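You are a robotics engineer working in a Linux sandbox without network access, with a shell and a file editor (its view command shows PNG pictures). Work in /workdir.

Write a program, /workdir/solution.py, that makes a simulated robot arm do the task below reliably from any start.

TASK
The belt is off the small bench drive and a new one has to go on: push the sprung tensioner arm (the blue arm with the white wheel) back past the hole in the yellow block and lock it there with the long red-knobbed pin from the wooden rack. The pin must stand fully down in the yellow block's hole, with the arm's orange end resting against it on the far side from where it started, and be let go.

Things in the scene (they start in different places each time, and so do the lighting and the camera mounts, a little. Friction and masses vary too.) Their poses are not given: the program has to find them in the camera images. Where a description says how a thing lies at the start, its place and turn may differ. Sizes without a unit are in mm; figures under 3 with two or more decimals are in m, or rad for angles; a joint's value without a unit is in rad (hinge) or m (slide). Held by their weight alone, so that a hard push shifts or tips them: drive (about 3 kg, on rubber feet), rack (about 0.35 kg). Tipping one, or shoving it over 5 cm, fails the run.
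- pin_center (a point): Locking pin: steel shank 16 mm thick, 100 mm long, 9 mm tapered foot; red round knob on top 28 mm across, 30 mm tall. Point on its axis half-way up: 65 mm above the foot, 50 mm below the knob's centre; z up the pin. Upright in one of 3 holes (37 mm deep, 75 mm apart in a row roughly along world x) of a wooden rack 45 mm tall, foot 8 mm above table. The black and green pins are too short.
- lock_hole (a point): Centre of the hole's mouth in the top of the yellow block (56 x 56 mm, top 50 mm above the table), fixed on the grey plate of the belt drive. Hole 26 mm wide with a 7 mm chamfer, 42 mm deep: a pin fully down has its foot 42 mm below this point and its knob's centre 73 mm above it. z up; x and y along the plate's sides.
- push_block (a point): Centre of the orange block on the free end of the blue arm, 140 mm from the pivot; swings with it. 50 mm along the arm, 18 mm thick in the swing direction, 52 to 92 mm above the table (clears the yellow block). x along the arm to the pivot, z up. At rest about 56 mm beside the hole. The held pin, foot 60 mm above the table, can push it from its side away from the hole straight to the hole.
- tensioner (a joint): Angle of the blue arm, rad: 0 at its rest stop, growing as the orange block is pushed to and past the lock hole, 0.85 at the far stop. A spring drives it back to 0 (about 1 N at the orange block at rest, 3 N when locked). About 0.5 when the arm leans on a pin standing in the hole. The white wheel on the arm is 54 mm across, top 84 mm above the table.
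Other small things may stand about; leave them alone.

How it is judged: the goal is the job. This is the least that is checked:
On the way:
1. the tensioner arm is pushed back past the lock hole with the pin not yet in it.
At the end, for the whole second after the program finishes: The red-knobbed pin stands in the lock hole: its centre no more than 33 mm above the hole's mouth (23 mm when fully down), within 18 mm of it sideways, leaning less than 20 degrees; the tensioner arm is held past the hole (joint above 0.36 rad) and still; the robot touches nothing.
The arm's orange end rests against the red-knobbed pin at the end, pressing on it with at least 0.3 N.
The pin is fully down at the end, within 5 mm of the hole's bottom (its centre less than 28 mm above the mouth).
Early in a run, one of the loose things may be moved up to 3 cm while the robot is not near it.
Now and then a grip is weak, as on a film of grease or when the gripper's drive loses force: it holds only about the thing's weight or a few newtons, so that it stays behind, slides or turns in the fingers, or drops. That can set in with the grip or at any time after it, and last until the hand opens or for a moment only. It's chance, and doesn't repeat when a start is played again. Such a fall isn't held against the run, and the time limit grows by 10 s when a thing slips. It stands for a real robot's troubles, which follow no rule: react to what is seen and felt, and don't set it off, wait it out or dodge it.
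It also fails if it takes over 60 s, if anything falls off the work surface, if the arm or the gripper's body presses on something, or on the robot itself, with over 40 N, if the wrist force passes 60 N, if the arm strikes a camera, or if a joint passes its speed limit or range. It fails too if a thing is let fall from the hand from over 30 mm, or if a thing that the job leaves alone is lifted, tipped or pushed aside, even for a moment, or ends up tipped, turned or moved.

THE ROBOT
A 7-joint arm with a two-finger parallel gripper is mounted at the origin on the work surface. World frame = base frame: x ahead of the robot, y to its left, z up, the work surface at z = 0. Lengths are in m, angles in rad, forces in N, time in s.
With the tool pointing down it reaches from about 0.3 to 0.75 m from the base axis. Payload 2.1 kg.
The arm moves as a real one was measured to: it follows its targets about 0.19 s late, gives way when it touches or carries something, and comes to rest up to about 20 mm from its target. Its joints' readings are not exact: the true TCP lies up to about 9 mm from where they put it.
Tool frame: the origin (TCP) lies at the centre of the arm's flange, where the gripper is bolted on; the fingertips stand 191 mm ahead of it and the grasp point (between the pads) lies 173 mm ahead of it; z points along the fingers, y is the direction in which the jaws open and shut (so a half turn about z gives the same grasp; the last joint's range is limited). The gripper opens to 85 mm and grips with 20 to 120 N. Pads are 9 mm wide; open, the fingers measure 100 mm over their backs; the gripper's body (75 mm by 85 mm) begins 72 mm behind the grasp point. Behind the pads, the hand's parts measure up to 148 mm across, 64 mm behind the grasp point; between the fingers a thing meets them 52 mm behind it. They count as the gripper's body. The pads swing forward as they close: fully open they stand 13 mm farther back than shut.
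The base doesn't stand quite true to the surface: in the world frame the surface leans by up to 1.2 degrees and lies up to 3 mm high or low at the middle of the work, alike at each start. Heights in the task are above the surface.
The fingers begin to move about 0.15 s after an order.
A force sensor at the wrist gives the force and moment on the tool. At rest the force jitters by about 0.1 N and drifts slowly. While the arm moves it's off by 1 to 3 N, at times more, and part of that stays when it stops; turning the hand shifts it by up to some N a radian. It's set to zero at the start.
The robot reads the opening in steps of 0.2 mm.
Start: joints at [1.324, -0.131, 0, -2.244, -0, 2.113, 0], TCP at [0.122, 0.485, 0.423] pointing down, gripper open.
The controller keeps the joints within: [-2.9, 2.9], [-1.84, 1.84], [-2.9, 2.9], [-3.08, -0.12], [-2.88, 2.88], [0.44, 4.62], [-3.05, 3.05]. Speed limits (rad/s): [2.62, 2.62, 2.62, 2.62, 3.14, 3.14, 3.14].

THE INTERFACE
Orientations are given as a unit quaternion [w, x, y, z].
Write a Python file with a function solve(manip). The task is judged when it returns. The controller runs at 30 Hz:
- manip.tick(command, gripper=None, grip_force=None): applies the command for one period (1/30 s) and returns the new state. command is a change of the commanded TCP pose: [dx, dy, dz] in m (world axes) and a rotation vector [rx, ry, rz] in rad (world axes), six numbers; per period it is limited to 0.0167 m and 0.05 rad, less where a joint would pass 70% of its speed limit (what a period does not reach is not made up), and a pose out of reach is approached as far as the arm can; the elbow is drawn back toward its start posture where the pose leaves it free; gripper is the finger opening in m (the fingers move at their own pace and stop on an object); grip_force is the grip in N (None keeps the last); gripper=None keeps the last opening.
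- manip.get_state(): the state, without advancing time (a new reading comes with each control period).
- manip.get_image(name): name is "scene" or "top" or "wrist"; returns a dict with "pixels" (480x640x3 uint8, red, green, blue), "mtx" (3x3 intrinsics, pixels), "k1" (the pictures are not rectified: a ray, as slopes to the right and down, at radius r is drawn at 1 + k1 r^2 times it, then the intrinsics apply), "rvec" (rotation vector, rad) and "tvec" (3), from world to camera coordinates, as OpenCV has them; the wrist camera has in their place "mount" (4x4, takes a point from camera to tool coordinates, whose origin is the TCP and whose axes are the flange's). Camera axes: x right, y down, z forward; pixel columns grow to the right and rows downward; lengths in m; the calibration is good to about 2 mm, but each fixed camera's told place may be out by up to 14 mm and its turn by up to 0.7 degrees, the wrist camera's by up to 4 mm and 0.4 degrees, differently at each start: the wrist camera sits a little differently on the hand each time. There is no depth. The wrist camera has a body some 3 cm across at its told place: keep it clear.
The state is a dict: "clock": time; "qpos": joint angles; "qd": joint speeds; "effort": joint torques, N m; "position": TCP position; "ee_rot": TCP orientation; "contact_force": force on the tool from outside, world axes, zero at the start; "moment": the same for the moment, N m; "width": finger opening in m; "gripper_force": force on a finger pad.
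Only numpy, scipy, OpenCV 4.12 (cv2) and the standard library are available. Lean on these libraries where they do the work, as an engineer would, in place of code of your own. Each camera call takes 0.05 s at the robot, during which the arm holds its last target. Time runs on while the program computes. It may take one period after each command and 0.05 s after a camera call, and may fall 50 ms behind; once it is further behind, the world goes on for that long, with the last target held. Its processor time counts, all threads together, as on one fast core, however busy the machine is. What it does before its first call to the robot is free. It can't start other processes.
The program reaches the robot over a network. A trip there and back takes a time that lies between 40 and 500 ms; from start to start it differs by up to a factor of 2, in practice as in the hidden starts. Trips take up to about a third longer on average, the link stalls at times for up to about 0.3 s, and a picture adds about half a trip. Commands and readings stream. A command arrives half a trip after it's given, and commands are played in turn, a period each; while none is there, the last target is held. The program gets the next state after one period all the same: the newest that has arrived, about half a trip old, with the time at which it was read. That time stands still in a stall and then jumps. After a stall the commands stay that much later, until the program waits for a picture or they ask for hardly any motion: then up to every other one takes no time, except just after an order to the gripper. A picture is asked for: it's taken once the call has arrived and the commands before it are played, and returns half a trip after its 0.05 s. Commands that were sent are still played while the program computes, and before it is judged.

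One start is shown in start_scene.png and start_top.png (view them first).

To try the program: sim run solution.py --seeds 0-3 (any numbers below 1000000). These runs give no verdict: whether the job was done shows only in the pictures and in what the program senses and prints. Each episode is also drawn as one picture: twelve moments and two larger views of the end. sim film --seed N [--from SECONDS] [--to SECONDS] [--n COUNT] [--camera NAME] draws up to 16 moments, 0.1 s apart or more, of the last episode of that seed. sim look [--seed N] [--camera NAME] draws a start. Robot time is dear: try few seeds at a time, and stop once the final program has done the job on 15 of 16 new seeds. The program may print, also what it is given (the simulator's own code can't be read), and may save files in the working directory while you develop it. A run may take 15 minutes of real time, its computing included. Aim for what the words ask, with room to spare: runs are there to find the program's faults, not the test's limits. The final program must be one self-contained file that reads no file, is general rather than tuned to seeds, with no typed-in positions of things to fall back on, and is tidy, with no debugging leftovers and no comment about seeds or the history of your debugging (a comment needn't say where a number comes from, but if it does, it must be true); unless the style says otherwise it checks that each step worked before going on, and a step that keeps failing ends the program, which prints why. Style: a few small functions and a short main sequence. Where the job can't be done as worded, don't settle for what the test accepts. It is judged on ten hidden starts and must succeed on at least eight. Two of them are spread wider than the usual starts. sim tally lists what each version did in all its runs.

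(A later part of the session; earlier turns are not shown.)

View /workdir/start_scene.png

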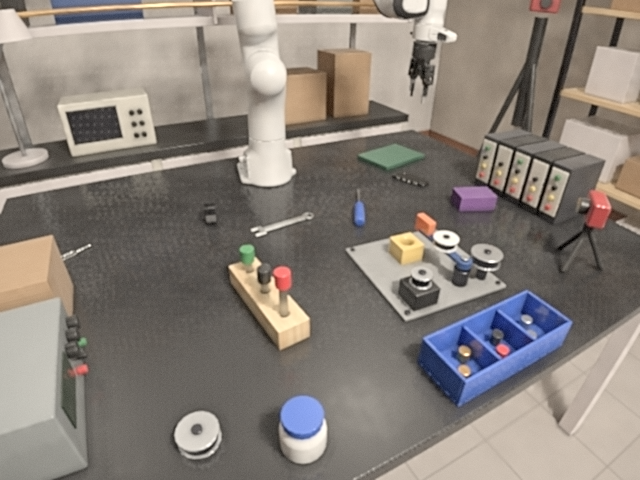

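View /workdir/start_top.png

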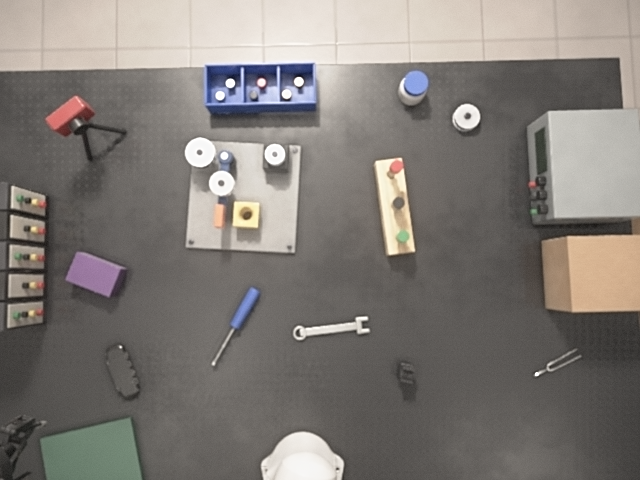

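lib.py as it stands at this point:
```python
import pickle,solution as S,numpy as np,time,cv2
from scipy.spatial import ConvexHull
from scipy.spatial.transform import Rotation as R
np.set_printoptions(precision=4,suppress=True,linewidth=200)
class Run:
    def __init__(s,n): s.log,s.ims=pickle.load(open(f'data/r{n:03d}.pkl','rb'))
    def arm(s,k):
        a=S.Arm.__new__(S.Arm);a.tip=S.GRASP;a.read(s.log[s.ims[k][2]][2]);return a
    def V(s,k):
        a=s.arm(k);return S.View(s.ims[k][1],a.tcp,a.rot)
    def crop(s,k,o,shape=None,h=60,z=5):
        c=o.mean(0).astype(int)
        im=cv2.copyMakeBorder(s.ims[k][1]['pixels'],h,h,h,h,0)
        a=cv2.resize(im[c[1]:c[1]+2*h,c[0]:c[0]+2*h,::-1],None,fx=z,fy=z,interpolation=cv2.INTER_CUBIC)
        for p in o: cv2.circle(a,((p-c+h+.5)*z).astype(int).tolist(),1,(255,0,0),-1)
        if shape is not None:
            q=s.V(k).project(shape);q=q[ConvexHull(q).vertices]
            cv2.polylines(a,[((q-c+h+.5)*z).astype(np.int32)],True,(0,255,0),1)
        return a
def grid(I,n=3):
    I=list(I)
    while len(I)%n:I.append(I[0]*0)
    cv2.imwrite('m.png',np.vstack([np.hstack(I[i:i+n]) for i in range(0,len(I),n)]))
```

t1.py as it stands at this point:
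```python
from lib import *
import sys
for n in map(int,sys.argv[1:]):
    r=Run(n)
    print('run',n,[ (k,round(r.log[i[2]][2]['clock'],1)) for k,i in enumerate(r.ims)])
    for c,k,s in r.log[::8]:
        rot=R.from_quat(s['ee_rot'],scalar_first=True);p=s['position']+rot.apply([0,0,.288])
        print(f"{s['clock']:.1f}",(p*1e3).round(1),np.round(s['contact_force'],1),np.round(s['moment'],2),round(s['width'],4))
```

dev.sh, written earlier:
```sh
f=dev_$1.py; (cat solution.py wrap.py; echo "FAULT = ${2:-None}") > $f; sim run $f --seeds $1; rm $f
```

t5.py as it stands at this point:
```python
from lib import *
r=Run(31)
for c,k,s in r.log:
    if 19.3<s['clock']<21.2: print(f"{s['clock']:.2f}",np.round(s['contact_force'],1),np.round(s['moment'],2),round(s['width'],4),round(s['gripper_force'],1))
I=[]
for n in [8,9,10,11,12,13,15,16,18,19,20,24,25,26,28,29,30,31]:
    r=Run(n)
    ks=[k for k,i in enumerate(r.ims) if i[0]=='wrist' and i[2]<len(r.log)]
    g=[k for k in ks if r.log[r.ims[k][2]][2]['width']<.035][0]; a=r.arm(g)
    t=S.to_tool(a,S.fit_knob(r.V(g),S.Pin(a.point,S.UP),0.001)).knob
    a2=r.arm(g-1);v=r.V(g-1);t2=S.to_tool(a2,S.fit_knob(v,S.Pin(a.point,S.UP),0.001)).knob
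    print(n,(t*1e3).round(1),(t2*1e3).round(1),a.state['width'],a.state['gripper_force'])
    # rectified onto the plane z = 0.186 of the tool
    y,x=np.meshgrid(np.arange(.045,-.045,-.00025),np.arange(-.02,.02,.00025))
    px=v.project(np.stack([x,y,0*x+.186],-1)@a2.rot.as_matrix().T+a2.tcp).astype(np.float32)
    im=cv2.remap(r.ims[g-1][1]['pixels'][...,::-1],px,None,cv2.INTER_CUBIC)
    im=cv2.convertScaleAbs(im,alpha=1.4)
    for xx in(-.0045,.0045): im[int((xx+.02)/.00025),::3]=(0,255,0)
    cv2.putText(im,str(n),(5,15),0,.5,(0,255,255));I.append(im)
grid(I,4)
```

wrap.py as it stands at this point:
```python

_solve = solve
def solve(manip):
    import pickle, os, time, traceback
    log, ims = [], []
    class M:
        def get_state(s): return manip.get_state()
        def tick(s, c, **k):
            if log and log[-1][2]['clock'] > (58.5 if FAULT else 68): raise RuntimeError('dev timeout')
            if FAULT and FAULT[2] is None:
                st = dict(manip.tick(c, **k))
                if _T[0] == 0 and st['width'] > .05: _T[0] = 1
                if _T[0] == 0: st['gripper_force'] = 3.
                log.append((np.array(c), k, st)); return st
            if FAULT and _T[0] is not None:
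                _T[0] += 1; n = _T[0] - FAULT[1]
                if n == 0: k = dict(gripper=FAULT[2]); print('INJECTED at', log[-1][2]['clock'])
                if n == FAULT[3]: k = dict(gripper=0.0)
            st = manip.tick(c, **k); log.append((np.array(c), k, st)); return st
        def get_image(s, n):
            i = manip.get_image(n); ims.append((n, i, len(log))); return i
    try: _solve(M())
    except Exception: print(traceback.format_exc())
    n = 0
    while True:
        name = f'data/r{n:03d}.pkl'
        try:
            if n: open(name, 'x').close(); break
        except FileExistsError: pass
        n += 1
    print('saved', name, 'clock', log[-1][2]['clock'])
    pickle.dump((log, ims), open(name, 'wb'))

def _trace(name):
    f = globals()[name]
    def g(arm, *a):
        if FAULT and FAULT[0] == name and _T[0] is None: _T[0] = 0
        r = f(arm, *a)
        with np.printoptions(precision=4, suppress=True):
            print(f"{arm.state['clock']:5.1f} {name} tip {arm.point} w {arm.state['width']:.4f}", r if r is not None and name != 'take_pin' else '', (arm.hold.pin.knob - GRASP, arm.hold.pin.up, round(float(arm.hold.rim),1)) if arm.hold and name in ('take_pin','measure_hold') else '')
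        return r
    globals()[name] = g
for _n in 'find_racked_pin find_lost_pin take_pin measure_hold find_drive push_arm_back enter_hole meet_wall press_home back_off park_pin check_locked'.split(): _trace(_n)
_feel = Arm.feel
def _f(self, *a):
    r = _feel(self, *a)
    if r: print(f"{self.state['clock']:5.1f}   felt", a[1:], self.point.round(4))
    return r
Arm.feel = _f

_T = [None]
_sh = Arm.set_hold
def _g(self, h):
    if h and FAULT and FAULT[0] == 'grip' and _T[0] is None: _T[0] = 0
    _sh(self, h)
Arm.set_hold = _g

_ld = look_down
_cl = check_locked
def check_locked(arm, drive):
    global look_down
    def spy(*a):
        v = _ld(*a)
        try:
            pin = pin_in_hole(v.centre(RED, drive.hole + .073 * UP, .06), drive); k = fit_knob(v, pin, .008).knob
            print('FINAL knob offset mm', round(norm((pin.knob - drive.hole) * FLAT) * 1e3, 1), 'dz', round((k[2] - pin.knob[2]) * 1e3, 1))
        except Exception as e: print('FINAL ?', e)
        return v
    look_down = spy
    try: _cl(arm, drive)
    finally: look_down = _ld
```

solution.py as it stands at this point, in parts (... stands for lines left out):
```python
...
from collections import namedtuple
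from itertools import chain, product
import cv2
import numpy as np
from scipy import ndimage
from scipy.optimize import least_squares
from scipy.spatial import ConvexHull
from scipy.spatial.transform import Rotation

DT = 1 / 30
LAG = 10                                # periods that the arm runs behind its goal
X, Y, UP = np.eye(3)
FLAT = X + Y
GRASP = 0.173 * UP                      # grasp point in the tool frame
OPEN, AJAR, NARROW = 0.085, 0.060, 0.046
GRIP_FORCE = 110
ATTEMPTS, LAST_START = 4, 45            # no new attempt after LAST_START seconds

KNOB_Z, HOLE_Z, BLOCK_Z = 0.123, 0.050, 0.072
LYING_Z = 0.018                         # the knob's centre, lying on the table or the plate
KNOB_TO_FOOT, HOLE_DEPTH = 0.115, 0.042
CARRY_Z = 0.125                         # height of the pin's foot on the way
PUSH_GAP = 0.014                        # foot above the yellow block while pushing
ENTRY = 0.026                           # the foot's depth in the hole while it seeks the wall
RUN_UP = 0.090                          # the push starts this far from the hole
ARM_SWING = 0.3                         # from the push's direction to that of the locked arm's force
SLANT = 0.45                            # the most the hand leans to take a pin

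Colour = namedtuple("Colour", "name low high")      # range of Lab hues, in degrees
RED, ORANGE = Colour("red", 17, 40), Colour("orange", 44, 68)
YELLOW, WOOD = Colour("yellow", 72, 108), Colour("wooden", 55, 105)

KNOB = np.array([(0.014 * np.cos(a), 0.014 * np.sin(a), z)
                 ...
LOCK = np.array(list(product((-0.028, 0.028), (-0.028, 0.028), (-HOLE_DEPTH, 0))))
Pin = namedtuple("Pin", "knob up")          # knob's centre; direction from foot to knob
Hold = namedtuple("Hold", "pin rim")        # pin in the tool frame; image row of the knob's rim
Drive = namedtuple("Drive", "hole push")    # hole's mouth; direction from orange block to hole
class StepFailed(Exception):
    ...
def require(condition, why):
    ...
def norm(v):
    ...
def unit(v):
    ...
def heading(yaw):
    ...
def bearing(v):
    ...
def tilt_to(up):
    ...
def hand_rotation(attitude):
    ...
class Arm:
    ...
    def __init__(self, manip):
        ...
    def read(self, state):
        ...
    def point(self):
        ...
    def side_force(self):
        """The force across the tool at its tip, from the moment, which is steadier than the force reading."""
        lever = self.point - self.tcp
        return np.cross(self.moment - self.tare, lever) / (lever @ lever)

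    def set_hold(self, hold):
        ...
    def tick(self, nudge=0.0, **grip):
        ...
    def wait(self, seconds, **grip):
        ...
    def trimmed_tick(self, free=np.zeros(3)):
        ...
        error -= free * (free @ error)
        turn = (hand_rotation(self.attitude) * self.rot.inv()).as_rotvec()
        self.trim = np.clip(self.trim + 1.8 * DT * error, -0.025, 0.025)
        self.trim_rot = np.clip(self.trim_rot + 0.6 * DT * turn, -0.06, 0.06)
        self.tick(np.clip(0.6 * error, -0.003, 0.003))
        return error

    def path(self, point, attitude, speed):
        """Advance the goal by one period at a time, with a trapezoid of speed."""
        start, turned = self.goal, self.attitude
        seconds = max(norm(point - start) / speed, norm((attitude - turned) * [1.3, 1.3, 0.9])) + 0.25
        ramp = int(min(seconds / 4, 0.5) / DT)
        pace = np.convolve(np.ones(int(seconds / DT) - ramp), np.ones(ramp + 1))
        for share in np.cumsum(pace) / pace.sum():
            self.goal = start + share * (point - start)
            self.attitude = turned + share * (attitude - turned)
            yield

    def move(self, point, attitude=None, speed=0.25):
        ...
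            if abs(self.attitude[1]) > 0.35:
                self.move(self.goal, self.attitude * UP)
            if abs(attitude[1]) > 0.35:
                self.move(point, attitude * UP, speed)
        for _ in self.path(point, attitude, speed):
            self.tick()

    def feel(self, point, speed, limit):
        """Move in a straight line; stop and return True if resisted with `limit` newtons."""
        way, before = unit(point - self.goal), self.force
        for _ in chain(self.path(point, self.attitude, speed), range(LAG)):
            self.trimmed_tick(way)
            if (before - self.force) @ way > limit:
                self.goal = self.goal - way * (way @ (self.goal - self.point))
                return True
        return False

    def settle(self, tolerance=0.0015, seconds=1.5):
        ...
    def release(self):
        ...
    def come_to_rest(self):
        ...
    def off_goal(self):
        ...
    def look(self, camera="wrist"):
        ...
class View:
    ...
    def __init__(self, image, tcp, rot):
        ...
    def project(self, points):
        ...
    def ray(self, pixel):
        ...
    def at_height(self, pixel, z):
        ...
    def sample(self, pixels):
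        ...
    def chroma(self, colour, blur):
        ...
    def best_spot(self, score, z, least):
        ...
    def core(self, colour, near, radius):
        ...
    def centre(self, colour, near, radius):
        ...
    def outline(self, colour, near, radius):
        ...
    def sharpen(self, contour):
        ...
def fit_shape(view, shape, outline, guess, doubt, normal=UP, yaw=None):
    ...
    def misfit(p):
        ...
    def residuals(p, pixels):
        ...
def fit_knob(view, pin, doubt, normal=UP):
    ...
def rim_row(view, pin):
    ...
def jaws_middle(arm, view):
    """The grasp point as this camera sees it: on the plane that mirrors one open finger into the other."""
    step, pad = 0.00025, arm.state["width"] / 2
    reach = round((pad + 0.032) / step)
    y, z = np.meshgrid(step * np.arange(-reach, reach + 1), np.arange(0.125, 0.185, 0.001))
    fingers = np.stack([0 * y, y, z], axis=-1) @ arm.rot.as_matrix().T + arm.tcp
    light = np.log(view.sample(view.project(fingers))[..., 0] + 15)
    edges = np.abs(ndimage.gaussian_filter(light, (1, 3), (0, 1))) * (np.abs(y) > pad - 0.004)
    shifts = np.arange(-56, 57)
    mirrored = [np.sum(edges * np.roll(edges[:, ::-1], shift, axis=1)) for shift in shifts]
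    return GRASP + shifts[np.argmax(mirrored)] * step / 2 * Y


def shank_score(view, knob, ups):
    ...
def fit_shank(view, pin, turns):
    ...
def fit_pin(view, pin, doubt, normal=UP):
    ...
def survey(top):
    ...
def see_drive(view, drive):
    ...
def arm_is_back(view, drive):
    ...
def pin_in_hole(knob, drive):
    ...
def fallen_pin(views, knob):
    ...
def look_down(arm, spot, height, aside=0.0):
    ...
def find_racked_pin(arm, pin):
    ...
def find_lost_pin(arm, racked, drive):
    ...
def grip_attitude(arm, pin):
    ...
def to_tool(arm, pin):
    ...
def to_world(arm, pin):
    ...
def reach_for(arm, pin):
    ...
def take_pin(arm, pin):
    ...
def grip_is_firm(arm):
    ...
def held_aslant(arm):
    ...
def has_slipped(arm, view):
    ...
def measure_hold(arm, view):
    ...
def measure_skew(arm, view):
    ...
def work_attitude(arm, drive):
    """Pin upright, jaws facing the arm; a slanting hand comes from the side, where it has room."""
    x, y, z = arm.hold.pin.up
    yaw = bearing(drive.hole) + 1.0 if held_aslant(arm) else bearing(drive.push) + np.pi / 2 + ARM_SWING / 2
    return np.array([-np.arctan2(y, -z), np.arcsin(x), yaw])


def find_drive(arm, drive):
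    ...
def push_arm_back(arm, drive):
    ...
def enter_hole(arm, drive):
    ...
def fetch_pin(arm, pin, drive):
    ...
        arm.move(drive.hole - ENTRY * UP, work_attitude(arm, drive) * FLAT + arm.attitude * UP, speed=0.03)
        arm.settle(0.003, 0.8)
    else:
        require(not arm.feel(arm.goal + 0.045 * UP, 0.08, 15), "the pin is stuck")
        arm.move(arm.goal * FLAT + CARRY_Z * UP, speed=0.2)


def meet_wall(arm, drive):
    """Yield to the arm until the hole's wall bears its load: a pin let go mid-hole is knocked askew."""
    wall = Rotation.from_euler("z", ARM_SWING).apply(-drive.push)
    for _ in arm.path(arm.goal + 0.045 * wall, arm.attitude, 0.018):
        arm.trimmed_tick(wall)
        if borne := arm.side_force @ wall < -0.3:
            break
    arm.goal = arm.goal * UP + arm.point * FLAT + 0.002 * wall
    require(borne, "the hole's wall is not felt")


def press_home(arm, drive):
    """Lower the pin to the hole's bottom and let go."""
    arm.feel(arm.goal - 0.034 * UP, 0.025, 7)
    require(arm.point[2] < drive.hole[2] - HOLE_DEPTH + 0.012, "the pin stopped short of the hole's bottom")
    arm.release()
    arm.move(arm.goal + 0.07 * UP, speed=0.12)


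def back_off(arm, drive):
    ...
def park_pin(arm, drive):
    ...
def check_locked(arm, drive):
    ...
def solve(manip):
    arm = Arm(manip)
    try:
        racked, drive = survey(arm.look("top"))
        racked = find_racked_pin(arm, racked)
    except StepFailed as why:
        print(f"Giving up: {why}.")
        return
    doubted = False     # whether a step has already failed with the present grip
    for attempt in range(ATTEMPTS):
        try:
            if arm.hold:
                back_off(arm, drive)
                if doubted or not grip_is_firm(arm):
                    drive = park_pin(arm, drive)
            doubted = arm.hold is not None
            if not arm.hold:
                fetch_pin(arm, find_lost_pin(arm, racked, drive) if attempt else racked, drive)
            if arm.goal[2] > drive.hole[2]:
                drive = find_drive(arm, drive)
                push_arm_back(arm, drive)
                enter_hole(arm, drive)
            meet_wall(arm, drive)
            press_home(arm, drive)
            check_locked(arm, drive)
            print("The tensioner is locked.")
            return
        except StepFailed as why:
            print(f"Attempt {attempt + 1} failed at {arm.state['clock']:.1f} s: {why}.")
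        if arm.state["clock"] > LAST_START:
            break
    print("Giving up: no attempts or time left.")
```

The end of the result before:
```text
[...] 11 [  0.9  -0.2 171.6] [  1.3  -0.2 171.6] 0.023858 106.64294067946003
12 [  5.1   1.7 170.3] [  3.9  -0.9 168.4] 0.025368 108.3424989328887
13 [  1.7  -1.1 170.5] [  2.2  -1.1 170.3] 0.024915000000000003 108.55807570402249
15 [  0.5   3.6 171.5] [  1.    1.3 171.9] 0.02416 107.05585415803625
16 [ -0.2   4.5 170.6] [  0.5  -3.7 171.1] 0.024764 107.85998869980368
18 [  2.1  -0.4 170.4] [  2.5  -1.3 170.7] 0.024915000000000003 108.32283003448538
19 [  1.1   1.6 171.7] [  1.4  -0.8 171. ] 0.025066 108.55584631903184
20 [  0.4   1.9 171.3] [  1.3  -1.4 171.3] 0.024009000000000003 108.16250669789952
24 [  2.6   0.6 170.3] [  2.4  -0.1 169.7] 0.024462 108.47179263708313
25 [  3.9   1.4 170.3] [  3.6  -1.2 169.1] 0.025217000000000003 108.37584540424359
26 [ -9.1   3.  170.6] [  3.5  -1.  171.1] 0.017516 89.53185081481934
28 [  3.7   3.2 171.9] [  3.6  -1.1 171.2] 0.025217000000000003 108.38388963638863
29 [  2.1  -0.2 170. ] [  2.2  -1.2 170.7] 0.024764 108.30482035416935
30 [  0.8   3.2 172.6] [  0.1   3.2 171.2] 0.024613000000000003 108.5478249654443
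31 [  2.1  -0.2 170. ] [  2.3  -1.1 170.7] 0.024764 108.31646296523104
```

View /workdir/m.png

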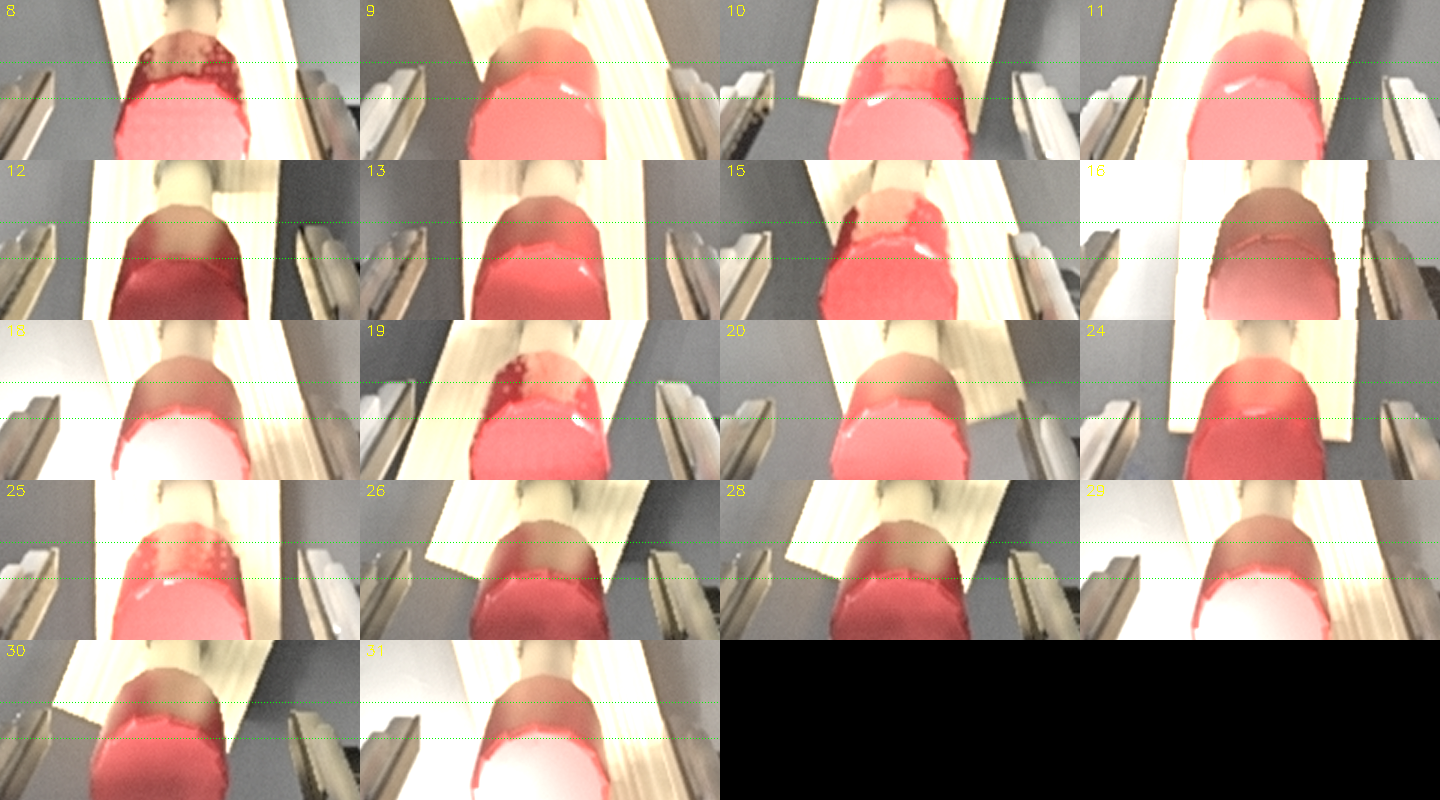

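```bash
cd /workdir && python3 - <<'E'
from lib import *
r=Run(31);w=None
for c,k,s in r.log:
    if 11<s['clock']<20 and abs(s['width']-(w or 0))>.0003: w=s['width'];print(f"{s['clock']:.2f}",np.round(s['contact_force'],1),round(w,4),round(s['gripper_force'],1))
s=open('solution.py').read()
def rep(a,b):
    global s
    assert s.count(a)==1,a
    s=s.replace(a,b)
rep("GRASP = 0.173 * UP                      # grasp point in the tool frame","GRASP = 0.173 * UP + 0.002 * X          # the pads' middle in the tool frame, as the wrist camera has it")
rep('''"""The grasp point as this camera sees it: on the plane that mirrors one open finger into the other."""''','''"""GRASP, moved onto the plane that mirrors one open finger into the other in the picture."""''')
open('solution.py','w').write(s)
E
for s in 100 101 102 103; do bash dev.sh $s > o$s 2>&1 & done; wait; cat o100 o101 o102 o103; sim tally | tail -3
```

```text
11.03 [-0.3  0.8  1.1] 0.0248 108.3
18.86 [ 5.9  6.3 -3.2] 0.0239 88.6
18.89 [-0.5 -0.1 -2.8] 0.0195 97.1
seed 100: ran (32.16 s, 0.17 s of it while the program computed)
  peaks (forces smoothed over 0.04 s; joint_speed as a share of its limit): {'wrist_N': 6.58, 'joint_speed': 0.5}
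  printed:
      4.8 find_racked_pin tip [ 0.6916 -0.259   0.2142] w 0.0855 Pin(knob=array([ 0.6534, -0.2462,  0.123 ]), up=array([0., 0., 1.])) 
     10.4 take_pin tip [ 0.6537 -0.2458  0.0107] w 0.0252  (array([ 0.0013,  0.001 , -0.0052]), array([ 0.0065,  0.    , -1.    ]), 360.2)
     17.8 find_drive tip [0.5317 0.2936 0.1208] w 0.0252 Drive(hole=array([0.5128, 0.2035, 0.05  ]), push=array([-0.1624, -0.9867, -0.    ])) 
     21.9 push_arm_back tip [0.5127 0.2178 0.0642] w 0.0252  
     24.8 enter_hole tip [0.5107 0.2043 0.0278] w 0.0252  
     26.5 meet_wall tip [0.5106 0.2141 0.0234] w 0.0252  
     27.6   felt (0.025, 7) [0.5105 0.2142 0.0104]
     29.2 press_home tip [0.5198 0.2162 0.1505] w 0.0850  
    FINAL knob offset mm 12.1 dz 4.2
     30.7 check_locked tip [0.5641 0.1995 0.2119] w 0.0850  
    The tensioner is locked.
    saved data/r034.pkl clock 30.6917
seed 100 drawn, picture: /workdir/pics/film_37_100.png
1 run
seed 101: ran (45.71 s, 0.21 s of it while the program computed)
  peaks (forces smoothed over 0.04 s; joint_speed as a share of its limit): {'wrist_N': 13.83, 'joint_speed': 0.38}
  printed:
      4.5 find_racked_pin tip [ 0.3845 -0.2831  0.2218] w 0.0855 Pin(knob=array([ 0.3484, -0.3036,  0.123 ]), up=array([0., 0., 1.])) 
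      9.9 take_pin tip [ 0.3498 -0.3016  0.0032] w 0.0254  (array([0.002 , 0.0013, 0.    ]), array([-0.0004,  0.    , -1.    ]), 354.2)
    Attempt 1 failed at 10.9 s: the pin has left the fingers.
     15.3 find_lost_pin tip [ 0.3835 -0.3672  0.2351] w 0.0850 Pin(knob=array([ 0.3336, -0.2987,  0.123 ]), up=array([0., 0., 1.])) 
     22.1 take_pin tip [ 0.3406 -0.2971  0.0034] w 0.0249  (array([-0.0003,  0.001 , -0.0029]), array([ 0.0083,  0.    , -1.    ]), 354.5)
     28.7 find_drive tip [0.4875 0.2012 0.1164] w 0.0248 Drive(hole=array([0.5052, 0.1145, 0.0495]), push=array([ 0.2923, -0.9563, -0.    ])) 
     33.1 push_arm_back tip [0.4993 0.1266 0.0603] w 0.0248  
     36.7 enter_hole tip [0.4986 0.1162 0.0216] w 0.0248  
     38.8 meet_wall tip [0.4988 0.1232 0.0207] w 0.0248  
     40.2   felt (0.025, 7) [0.5    0.1221 0.0094]
     41.8 press_home tip [0.5333 0.1322 0.1661] w 0.0850  
    FINAL knob offset mm 23.6 dz 1.0
     44.2 check_locked tip [0.5761 0.1428 0.2313] w 0.0850  
    The tensioner is locked.
    saved data/r035.pkl clock 44.2083
seed 101 drawn, picture: /workdir/pics/film_34_101.png
1 run
seed 102: ran (33.68 s, 0.17 s of it while the program computed)
  peaks (forces smoothed over 0.04 s; joint_speed as a share of its limit): {'wrist_N': 8.71, 'joint_speed': 0.4}
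  printed:
      4.8 find_racked_pin tip [ 0.5289 -0.3023  0.214 ] w 0.0855 Pin(knob=array([ 0.4713, -0.3219,  0.123 ]), up=array([0., 0., 1.])) 
     11.6 take_pin tip [ 0.4747 -0.3192  0.0011] w 0.0254  (array([-0.0001,  0.0018, -0.0021]), array([ 0.0084,  0.    , -1.    ]), 353.2)
     18.2 find_drive tip [0.542  0.1416 0.122 ] w 0.0254 Drive(hole=array([0.5409, 0.0579, 0.0496]), push=array([ 0.06  , -0.9982, -0.    ])) 
     22.4 push_arm_back tip [0.54   0.0734 0.0642] w 0.0254  
     26.0 enter_hole tip [0.5423 0.0586 0.0244] w 0.0254  
     27.6 meet_wall tip [0.5393 0.0666 0.0208] w 0.0254  
     29.1   felt (0.025, 7) [0.5393 0.0667 0.0048]
     30.6 press_home tip [0.5463 0.0668 0.1379] w 0.0850  
    FINAL knob offset mm 10.0 dz -4.8
     32.2 check_locked tip [0.5876 0.0676 0.2141] w 0.0850  
    The tensioner is locked.
    saved data/r033.pkl clock 32.2167
seed 102 drawn, picture: /workdir/pics/film_36_102.png
1 run
seed 103: ran (29.11 s, 0.19 s of it while the program computed)
  peaks (forces smoothed over 0.04 s; joint_speed as a share of its limit): {'wrist_N': 7.43, 'joint_speed': 0.34}
  printed:
      4.2 find_racked_pin tip [ 0.4371 -0.2009  0.2218] w 0.0855 Pin(knob=array([ 0.4032, -0.2341,  0.123 ]), up=array([0., 0., 1.])) 
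      9.2 take_pin tip [ 0.4045 -0.2306  0.0035] w 0.0249  (array([ 0.0014, -0.001 , -0.0005]), array([-0.003,  0.   , -1.   ]), 353.8)
     15.4 find_drive tip [0.384  0.1913 0.1191] w 0.0249 Drive(hole=array([0.4219, 0.1066, 0.0503]), push=array([ 0.4769, -0.8789, -0.    ])) 
     19.7 push_arm_back tip [0.4173 0.1162 0.0648] w 0.0249  
     21.9 enter_hole tip [0.4229 0.1064 0.0267] w 0.0249  
     23.4 meet_wall tip [0.4169 0.1131 0.0215] w 0.0249  
     24.7   felt (0.025, 7) [0.4166 0.113  0.0059]
     26.3 press_home tip [0.4244 0.113  0.1574] w 0.0850  
    FINAL knob offset mm 11.8 dz -3.9
     27.6 check_locked tip [0.4645 0.1276 0.2133] w 0.0850  
    The tensioner is locked.
    saved data/r032.pkl clock 27.6417
seed 103 drawn, picture: /workdir/pics/film_35_103.png
1 run
version 24, dev_14.py: 2 runs, on seeds 14,19; peak wrist force 6 N, highest fall 0 mm, largest shift of a thing to be left alone 0 mm
version 25, dev_101.py: 4 runs, on seeds 100-103; peak wrist force 14 N, highest fall 1 mm, largest shift of a thing to be left alone 4 mm
The program as it stands hasn't run.
```

```bash
cd /workdir && python3 t1.py 35 | awk '($1>9 && $1<11.5) || $1>33 || NR==1'; python3 - <<'E'
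from lib import *
r=Run(35)
for c,k,s in r.log:
    if 10.3<s['clock']<11: print(f"{s['clock']:.2f}",np.round(s['contact_force'],1),round(s['width'],4),round(s['gripper_force'],1))
E
```

View /workdir/pics/film_34_101.png

```text
run 35 [(0, 0.4), (1, 4.0), (2, 4.5), (3, 6.2), (4, 8.4), (5, 9.9), (6, 13.7), (7, 15.3), (8, 17.1), (9, 19.3), (10, 20.8), (11, 22.1), (12, 27.1), (13, 28.7), (14, 33.1), (15, 43.3), (16, 44.2)]
9.9 [ 345.7 -300.3    3.2] [ 4.2 -0.8 -0.7] [0.04 0.03 0.05] 0.0264
10.2 [ 345.4 -300.     2.9] [ 4.3 -1.2  0.8] [0.08 0.04 0.04] 0.027
10.4 [ 345.6 -300.2    3.2] [ 4.3 -1.4 -1.6] [0.05 0.03 0.04] 0.027
10.7 [ 348.7 -301.1   14.5] [ 4.4 -1.3 -2.6] [0.09 0.07 0.04] 0.027
11.0 [ 352.6 -302.3   36.3] [ 4.8 -1.1  0.5] [ 0.04 -0.07  0.04] 0.0
11.2 [ 351.5 -302.6   41.7] [ 4.8 -1.4  0.1] [ 0.01 -0.18  0.03] 0.0024
33.4 [498.2 127.3  57.4] [ 1.3  2.6 -1.7] [0.9  0.57 0.02] 0.0248
33.6 [499.1 123.8  57.4] [ 2.   3.5 -1.6] [1.09 0.48 0.03] 0.0248
33.9 [498.3 115.8  55. ] [ 1.4  2.7 -1.4] [1.01 0.56 0.03] 0.0248
34.1 [497.6 111.7  52.5] [ 1.7  2.3 -0.4] [0.99 0.56 0.  ] 0.0248
34.4 [497.4 111.8  51.2] [0.9 2.5 0.8] [ 0.9   0.72 -0.  ] 0.0248
34.7 [497.  111.6  46.6] [ 0.2  3.4 -0.6] [ 1.08  0.96 -0.  ] 0.0248
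34.9 [497.6 112.3  45.7] [-0.9  2.6 -0.7] [ 0.93  1.42 -0.  ] 0.0248
35.2 [499.6 114.4  46.3] [-2.3  2.6 -0.6] [ 1.06  1.91 -0.01] 0.0248
35.5 [501.1 115.5  46.7] [-3.8  2.4  0.3] [0.95 2.53 0.  ] 0.0248
35.7 [501.2 115.6  46.7] [-4.2  2.4  0.4] [0.96 2.63 0.  ] 0.0248
36.0 [501.2 115.8  46.1] [-4.7  3.2  3.3] [1.18 2.85 0.02] 0.0248
36.3 [498.3 116.1  40.3] [-5.1  3.7  3.8] [1.44 2.97 0.01] 0.0248
36.5 [497.2 116.6  26.1] [-5.7  4.1  0.5] [ 1.6   2.87 -0.03] 0.0248
36.8 [497.7 116.9  17.4] [-6.1  4.4  0.1] [ 1.7   3.28 -0.06] 0.0248
37.1 [498.  117.1  17.4] [-6.4  3.3 -0.7] [ 1.23  3.33 -0.05] 0.0248
37.3 [498.1 117.3  17.4] [-6.2  2.5 -1.7] [ 0.87  3.26 -0.02] 0.0248
37.6 [498.5 118.1  17.5] [-5.9  0.4 -2.3] [ 0.08  3.21 -0.01] 0.0248
37.9 [498.5 120.6  17.7] [-6.4 -0.6 -2.3] [-0.15  3.31 -0.01] 0.0248
38.1 [498.7 121.3  17.7] [-5.9 -2.8 -2.3] [-1.    3.22  0.02] 0.0248
38.4 [498.9 121.7  17.7] [-6.1 -4.5 -1.4] [-1.59  3.18  0.04] 0.0248
38.7 [498.  123.1  17.8] [-5.6 -5.2 -2.4] [-1.74  3.01  0.03] 0.0248
38.9 [497.5 123.8  17.8] [-4.5 -6.7 -3.6] [-2.36  2.54  0.03] 0.0248
39.2 [498.  122.5  18. ] [-6.4 -1.7 -2.3] [-0.42  3.32 -0.02] 0.0248
39.5 [498.2 122.5  18. ] [-7.  -1.8 -0.8] [-0.54  3.52 -0.02] 0.0248
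39.7 [498.6 122.6  16.6] [-6.5 -3.3  0.7] [-1.14  3.43 -0.01] 0.0248
40.0 [498.7 122.7  12.2] [-6.5 -3.   1. ] [-1.02  3.24 -0.01] 0.0248
40.3 [499.3 122.9   6.4] [-8.1 -2.7  6.6] [-0.96  3.96 -0.01] 0.0248
40.5 [499.5 123.    6.7] [-7.7 -3.   0.6] [-1.12  3.75 -0.01] 0.0248
40.8 [524.3 129.8  17.3] [3.  0.5 0.8] [0.01 0.06 0.  ] 0.047
41.1 [529.1 131.1  20.5] [ 3.  -0.2  0.3] [ 0.01  0.12 -0.  ] 0.0794
41.4 [529.5 131.1  20.7] [ 2.6 -0.1  0.1] [-0.01  0.15 -0.  ] 0.085
41.6 [538.3 133.3  34.2] [ 2.8  0.2 -0.9] [ 0.    0.14 -0.  ] 0.085
41.9 [540.8 133.9  66. ] [ 2.4 -0.2  0.1] [-0.    0.16 -0.  ] 0.085
42.1 [541.4 134.1  88.4] [ 2.4 -0.   0.1] [-0.01  0.23  0.01] 0.085
42.4 [561.5 139.  108.4] [2.4 0.2 0.2] [-0.    0.17 -0.01] 0.085
42.7 [581.6 143.9 114.5] [3.3 0.4 0.4] [ 0.01  0.11 -0.01] 0.085
43.3 [582.6 144.1 111.8] [3.  0.1 0.3] [-0.    0.15 -0.01] 0.085
43.5 [582.  144.1 111.9] [ 2.8 -0.3  0.1] [-0.01  0.1  -0.  ] 0.085
43.8 [581.  144.4 117.2] [ 3.  -0.1  0.3] [-0.    0.12  0.  ] 0.085
10.32 [ 4.3 -1.   0.5] 0.027 24.5
10.35 [ 4.3 -0.9  0.4] 0.027 24.5
10.38 [ 4.4 -1.  -1.1] 0.027 24.5
10.42 [ 4.3 -1.1 -1.5] 0.027 24.4
10.43 [ 4.3 -1.4 -1.6] 0.027 24.4
10.46 [ 4.2 -1.2 -1.6] 0.027 24.4
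10.51 [ 4.3 -0.9 -2. ] 0.027 24.3
10.53 [ 3.9 -0.9 -1.9] 0.027 24.1
10.57 [ 4.3 -0.8 -2.5] 0.027 23.6
10.61 [ 4.1 -0.4 -2.9] 0.027 23.4
10.64 [ 3.8 -0.7 -2.6] 0.027 23.3
10.68 [ 4.1 -1.  -2.8] 0.027 23.1
10.72 [ 4.4 -1.3 -2.6] 0.027 22.9
10.74 [ 4.4 -1.8 -2.2] 0.027 22.6
10.78 [ 5.1 -1.7 -1.9] 0.027 19.5
10.82 [ 4.7 -1.6 -0.5] 0.0231 0.0
10.85 [ 4.5 -1.4 -0. ] 0.0151 0.0
10.88 [ 5.  -1.2 -0.2] 0.0069 0.0
10.91 [ 5.3 -0.7  0. ] 0.0017 0.6
10.95 [ 5.1 -0.5  0.6] 0.0002 0.3
10.98 [ 4.8 -1.1  0.5] 0.0 0.2
```

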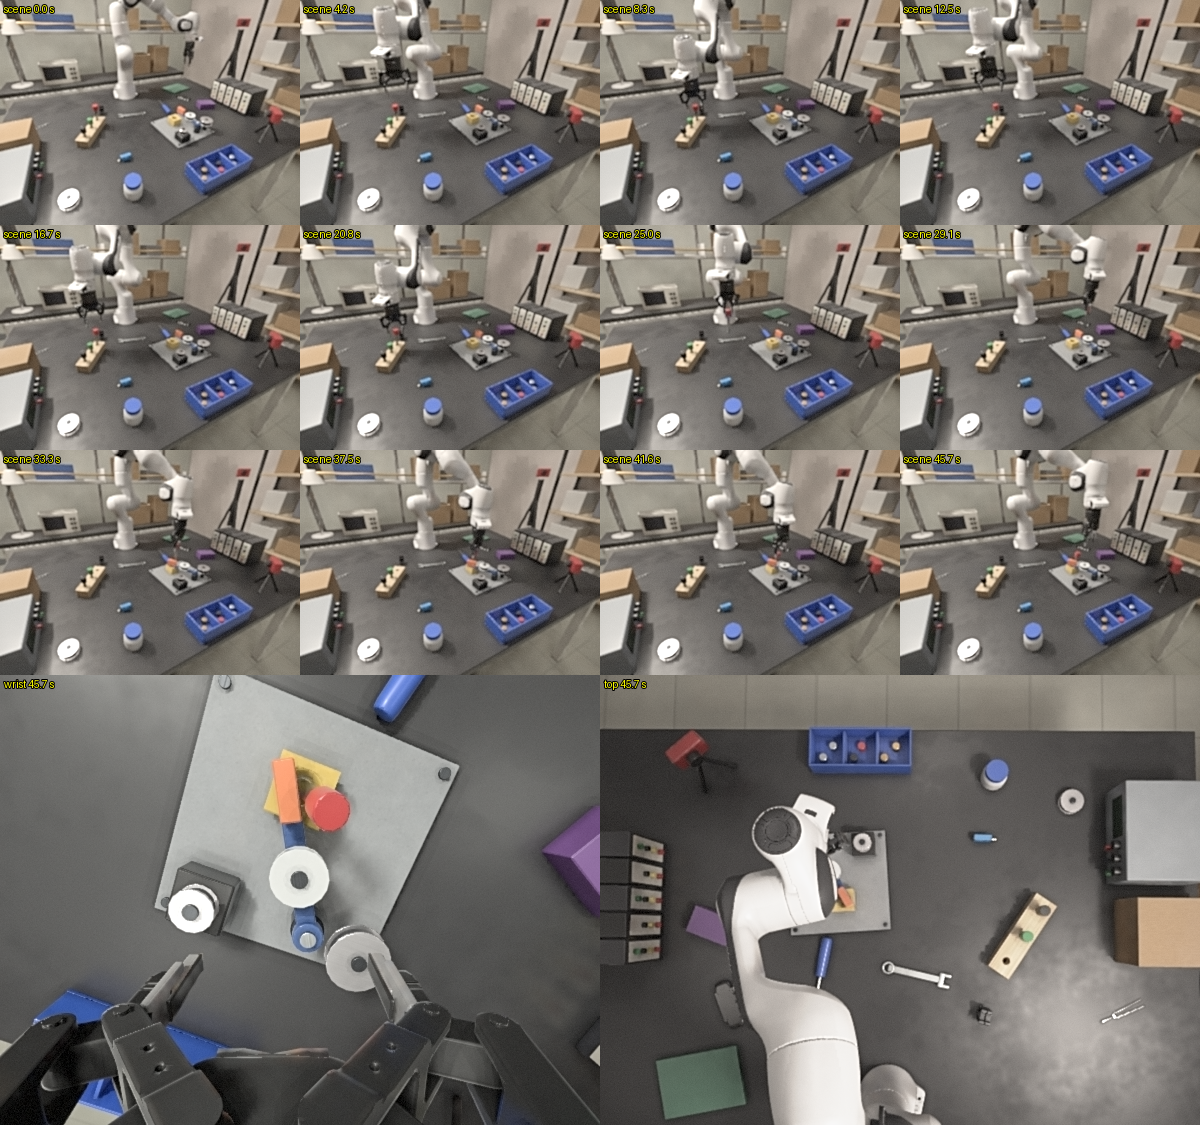

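```bash
cd /workdir && cat > t6.py <<'E'
from lib import *
I=[]
for n in [8,9,13,15,28,29,30,31,32,33,34,35]:
    r=Run(n)
    ks=[k for k,i in enumerate(r.ims) if i[0]=='wrist' and i[2]<len(r.log)]
    g=[k for k in ks if r.log[r.ims[k][2]][2]['width']<.035]
    if n==35: g=g[1:]
    a=r.arm(g[0]);t=S.to_tool(a,S.fit_knob(r.V(g[0]),S.Pin(a.point,S.UP),0.001)).knob
    out=[]
    for k in g[1:4]:
        a=r.arm(k);a.goal=a.point;a.attitude=np.zeros(3);a.hold=S.Hold(S.Pin(t,-S.UP),0)
        t0=time.time()
        try:S.measure_hold(a,r.V(k))
        except Exception as e: out.append(str(e));continue
        dt=time.time()-t0
        out.append(((a.tip-t-.115*S.UP)*1e3).round(1))
        if k==g[1]:
            p=S.to_world(a,a.hold.pin);v=r.V(k)
            pts=v.project(np.array([p.knob-.115*p.up+.005*a.rot.apply([np.cos(q),np.sin(q),0]) for q in np.arange(0,6.3,.6)]))
            I.append(r.crop(k,pts,h=50,z=3))
    print(n,*out,round(dt,2))
grid(I,6)
E
python3 t6.py
```

View /workdir/m.png

```text
8 [-1.3 -2.8 -8.5] [-35.   -6.  -15.3] 0.32
9 [-2.4  0.8 -5.2] [-1.9  0.2 -3.1] [-15.1   0.1  -1.8] 0.25
13 [-1.6  0.9 -2.7] [-0.8 -0.1 -1.4] [-20.8   0.2  -3. ] 0.2
15 0.2
28 [-2.9 -2.3 -4.3] [-1.7 -2.1 -2.9] [-20.7  -2.9  -3. ] 0.2
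29 [-0.8 -0.7  2. ] [-0.6 -0.4  2.2] [-0.2  0.9  1.3] 0.2
30 [-3.3 -0.2 -5.1] [-2.4 -0.1 -4.7] [-31.   -0.3  -7.5] 0.19
31 [-0.8 -0.8  2. ] [-0.8 -0.4  2. ] [-0.3  1.   1.9] 0.17
32 [ 0.8 -0.7  0.5] [-0.7 -0.5 -4.3] [-22.   -1.   -1.9] 0.28
33 [-0.1 -1.6 -1.7] [-1.5 -0.2 -2.9] [-45.   -0.7  -9.7] 0.23
34 [-2.5  0.3 -4.8] [-3.1  0.5 -7.2] [-1.8  1.  -2.9] 0.23
35 [-44.8  17.  -13.3] [ 5.2  2.7 -4.7] [-23.2   3.9  -3.8] 0.21
```

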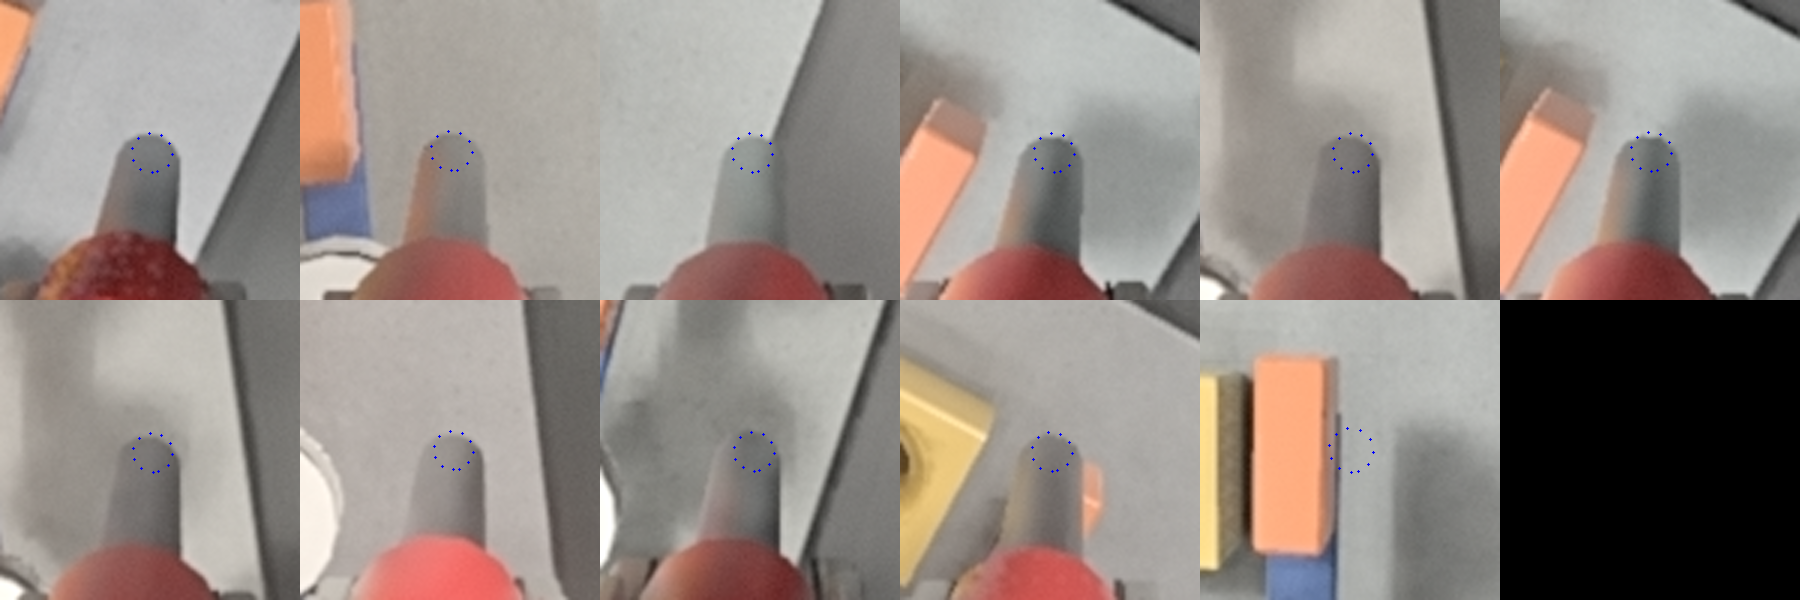

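```bash
cd /workdir && python3 - <<'E'
s=open('solution.py').read()
def rep(a,b):
    global s
    assert s.count(a)==1,a
    s=s.replace(a,b)
rep('''        """The force across the tool at its tip, from the moment, which is steadier than the force reading."""
        lever = self.point - self.tcp
        return np.cross(self.moment - self.tare, lever) / (lever @ lever)
''','''        """The sideways force on the tip, from the moment, which is steadier than the force reading."""
        lever = self.point - self.tcp
        return np.cross(self.moment - self.tare, lever) / (lever @ lever) * FLAT
''')
rep('''    def path(self,''','''    def limp_tick(self):
        """One period of giving way to the sideways force."""
        self.trim = self.trim + DT * unit(self.side_force) * min(0.004 * norm(self.side_force), 0.015)
        self.tick()

    def path(self,''')
rep("def feel(self, point, speed, limit):","def feel(self, point, speed, limit, limp=False):")
rep("""            self.trimmed_tick(way)
            if (before""","""            if limp:
                self.limp_tick()
            else:
                self.trimmed_tick(way)
            if (before""")
a=s.index("def meet_wall");b=s.index("def press_home")
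s=s[:a]+'''def meet_wall(arm):
    """Give way until the hole's wall bears the arm's load: a pin let go mid-hole is knocked askew."""
    for _ in range(round(5 / DT)):
        arm.limp_tick()
        if norm(arm.side_force) < 1:
            return
    raise StepFailed("the hole's wall does not take the arm's load")


'''+s[b:]
rep("meet_wall(arm, drive)","meet_wall(arm)")
rep("0.025, 7)","0.025, 7, limp=True)")
rep("ARM_SWING = 0.3                         # from the push's direction to that of the locked arm's force\n","")
rep(" + np.pi / 2 + ARM_SWING / 2"," + np.pi / 2 + 0.15")
open('solution.py','w').write(s)
w=open('wrap.py').read()
w=w.replace("def _f(self, *a):\n    r = _feel(self, *a)","def _f(self, *a, **k):\n    r = _feel(self, *a, **k)")
w+='''
_rl = Arm.release
def _r(self):
    p, f = self.tcp, self.side_force
    _rl(self)
    print('      release: side force', f.round(1), 'spring mm', ((self.tcp - p) * 1e3).round(1))
Arm.release = _r
'''
open('wrap.py','w').write(w)
E
for s in 104 105 106; do bash dev.sh $s > o$s 2>&1 & done; wait; cat o104 o105 o106; sim tally | tail -2
```

```text
seed 104: ran (30.36 s, 0.17 s of it while the program computed)
  peaks (forces smoothed over 0.04 s; joint_speed as a share of its limit): {'wrist_N': 8.43, 'joint_speed': 0.4}
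  printed:
      4.5 find_racked_pin tip [ 0.5365 -0.2778  0.2149] w 0.0855 Pin(knob=array([ 0.5057, -0.2989,  0.123 ]), up=array([0., 0., 1.])) 
      9.5 take_pin tip [ 0.5049 -0.2961  0.0081] w 0.0252  (array([ 0.    ,  0.0022, -0.0067]), array([ 0.0018,  0.    , -1.    ]), 359.5)
     16.3 find_drive tip [0.5395 0.2589 0.1191] w 0.0252 Drive(hole=array([0.5263, 0.1753, 0.0497]), push=array([-0.0919, -0.9958, -0.    ])) 
     20.4 push_arm_back tip [0.5262 0.1936 0.0639] w 0.0252  
     22.7 enter_hole tip [0.5236 0.1751 0.0312] w 0.0252  
     24.4 meet_wall tip [0.5215 0.1855 0.0286] w 0.0252  
     25.8   felt (0.025, 7) [0.5204 0.1859 0.0113]
          release: side force [-1.5 -1.5 -0. ] spring mm [-0.   0.1  0.3]
     27.3 press_home tip [0.525  0.1867 0.1455] w 0.0850  
    FINAL knob offset mm 14.3 dz 1.8
     28.9 check_locked tip [0.5636 0.1919 0.2151] w 0.0850  
    The tensioner is locked.
    saved data/r036.pkl clock 28.875
seed 104 drawn, picture: /workdir/pics/film_40_104.png
1 run
seed 105: ran (55.27 s, 0.33 s of it while the program computed)
  peaks (forces smoothed over 0.04 s; joint_speed as a share of its limit): {'wrist_N': 12.05, 'joint_speed': 0.42}
  printed:
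      4.2 find_racked_pin tip [ 0.4525 -0.343   0.2171] w 0.0855 Pin(knob=array([ 0.3982, -0.369 ,  0.123 ]), up=array([0., 0., 1.])) 
      9.0 take_pin tip [ 0.401  -0.365   0.0032] w 0.0254  (array([ 0.0011, -0.0025, -0.0037]), array([-0.0003,  0.    , -1.    ]), 357.5)
     15.7 measure_hold tip [0.5714 0.2618 0.1239] w 0.0254  (array([-0.0013, -0.0029, -0.0116]), array([ 0.0064,  0.    , -1.    ]), 342.7)
     15.7 find_drive tip [0.5714 0.2618 0.1239] w 0.0254 Drive(hole=array([0.5857, 0.1747, 0.0503]), push=array([ 0.2363, -0.9717, -0.    ])) 
    Attempt 1 failed at 19.9 s: the pin slipped while pushing.
     22.0 back_off tip [0.5616 0.2686 0.0762] w 0.0254  
     23.0 find_drive tip [0.5685 0.2707 0.1269] w 0.0254 Drive(hole=array([0.5853, 0.1747, 0.0502]), push=array([ 0.2277, -0.9737, -0.    ])) 
    Attempt 2 failed at 27.0 s: the pin slipped while pushing.
     29.1 back_off tip [0.5661 0.2649 0.0795] w 0.0254  
     29.8 find_drive tip [0.5712 0.2671 0.1267] w 0.0254 Drive(hole=array([0.585 , 0.175 , 0.0504]), push=array([ 0.2238, -0.9746, -0.    ])) 
     33.9 enter_hole tip [0.582  0.1775 0.0278] w 0.0254  
     35.0   felt (0.025, 7) [0.5824 0.1785 0.018 ]
          release: side force [-3.1 -1.  -0. ] spring mm [-0.3  0.1  0.1]
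     36.6 press_home tip [0.5873 0.1803 0.1618] w 0.0850  
     36.6 park_pin tip [0.5873 0.1803 0.1618] w 0.0850 Drive(hole=array([0.585 , 0.175 , 0.0504]), push=array([ 0.2238, -0.9746, -0.    ])) 
          release: side force [-0.5  0.4 -0. ] spring mm [-1.7 -0.4 30.4]
     40.6 find_lost_pin tip [0.6515 0.1277 0.2429] w 0.0850 Pin(knob=array([0.579 , 0.1729, 0.1231]), up=array([-0.0622, -0.0224,  0.9978])) 
     46.4 take_pin tip [0.5914 0.1821 0.0114] w 0.0252  (array([-0.0003, -0.0024, -0.0043]), array([ 0.0003,  0.    , -1.    ]), 354.3)
     49.6 measure_hold tip [0.5581 0.263  0.1231] w 0.0252  (array([-0.0013, -0.0026, -0.0084]), array([ 0.0669, -0.0111, -0.9977]), 342.4)
     49.6 find_drive tip [0.5581 0.263  0.1231] w 0.0252 Drive(hole=array([0.5855, 0.1749, 0.0505]), push=array([ 0.2233, -0.9748, -0.    ])) 
    Attempt 3 failed at 53.9 s: the pin slipped while pushing.
    Giving up: no attempts or time left.
    saved data/r038.pkl clock 53.8583
seed 105 drawn, picture: /workdir/pics/film_39_105.png
1 run
seed 106: ran (32.41 s, 0.23 s of it while the program computed)
  peaks (forces smoothed over 0.04 s; joint_speed as a share of its limit): {'wrist_N': 8.61, 'joint_speed': 0.43}
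  printed:
      5.6 find_racked_pin tip [ 0.6531 -0.2426  0.2131] w 0.0855 Pin(knob=array([ 0.6089, -0.2417,  0.123 ]), up=array([0., 0., 1.])) 
     11.2 take_pin tip [ 0.6106 -0.2398  0.0091] w 0.0252  (array([ 0.0023,  0.0001, -0.0028]), array([ 0.0072,  0.    , -1.    ]), 358.8)
     17.2 find_drive tip [0.5844 0.0975 0.122 ] w 0.0252 Drive(hole=array([0.6047, 0.0079, 0.0514]), push=array([ 0.1778, -0.9841, -0.    ])) 
     21.3 push_arm_back tip [0.6015 0.0149 0.0662] w 0.0252  
     24.0 enter_hole tip [0.6039 0.0106 0.0263] w 0.0251  
     26.4 meet_wall tip [0.6007 0.0191 0.0202] w 0.0252  
     27.8   felt (0.025, 7) [0.5979 0.0192 0.0103]
          release: side force [-1.6  0.1 -0. ] spring mm [-0.1  0.1  0. ]
     29.4 press_home tip [0.5976 0.0175 0.147 ] w 0.0850  
    FINAL knob offset mm 12.8 dz 0.9
     30.9 check_locked tip [0.6365 0.0339 0.2147] w 0.0850  
    The tensioner is locked.
    saved data/r037.pkl clock 30.8667
seed 106 drawn, picture: /workdir/pics/film_38_106.png
1 run
version 26, dev_105.py: 3 runs, on seeds 104-106; peak wrist force 12 N, highest fall 0 mm, largest shift of a thing to be left alone 3 mm
The program as it stands hasn't run.
```

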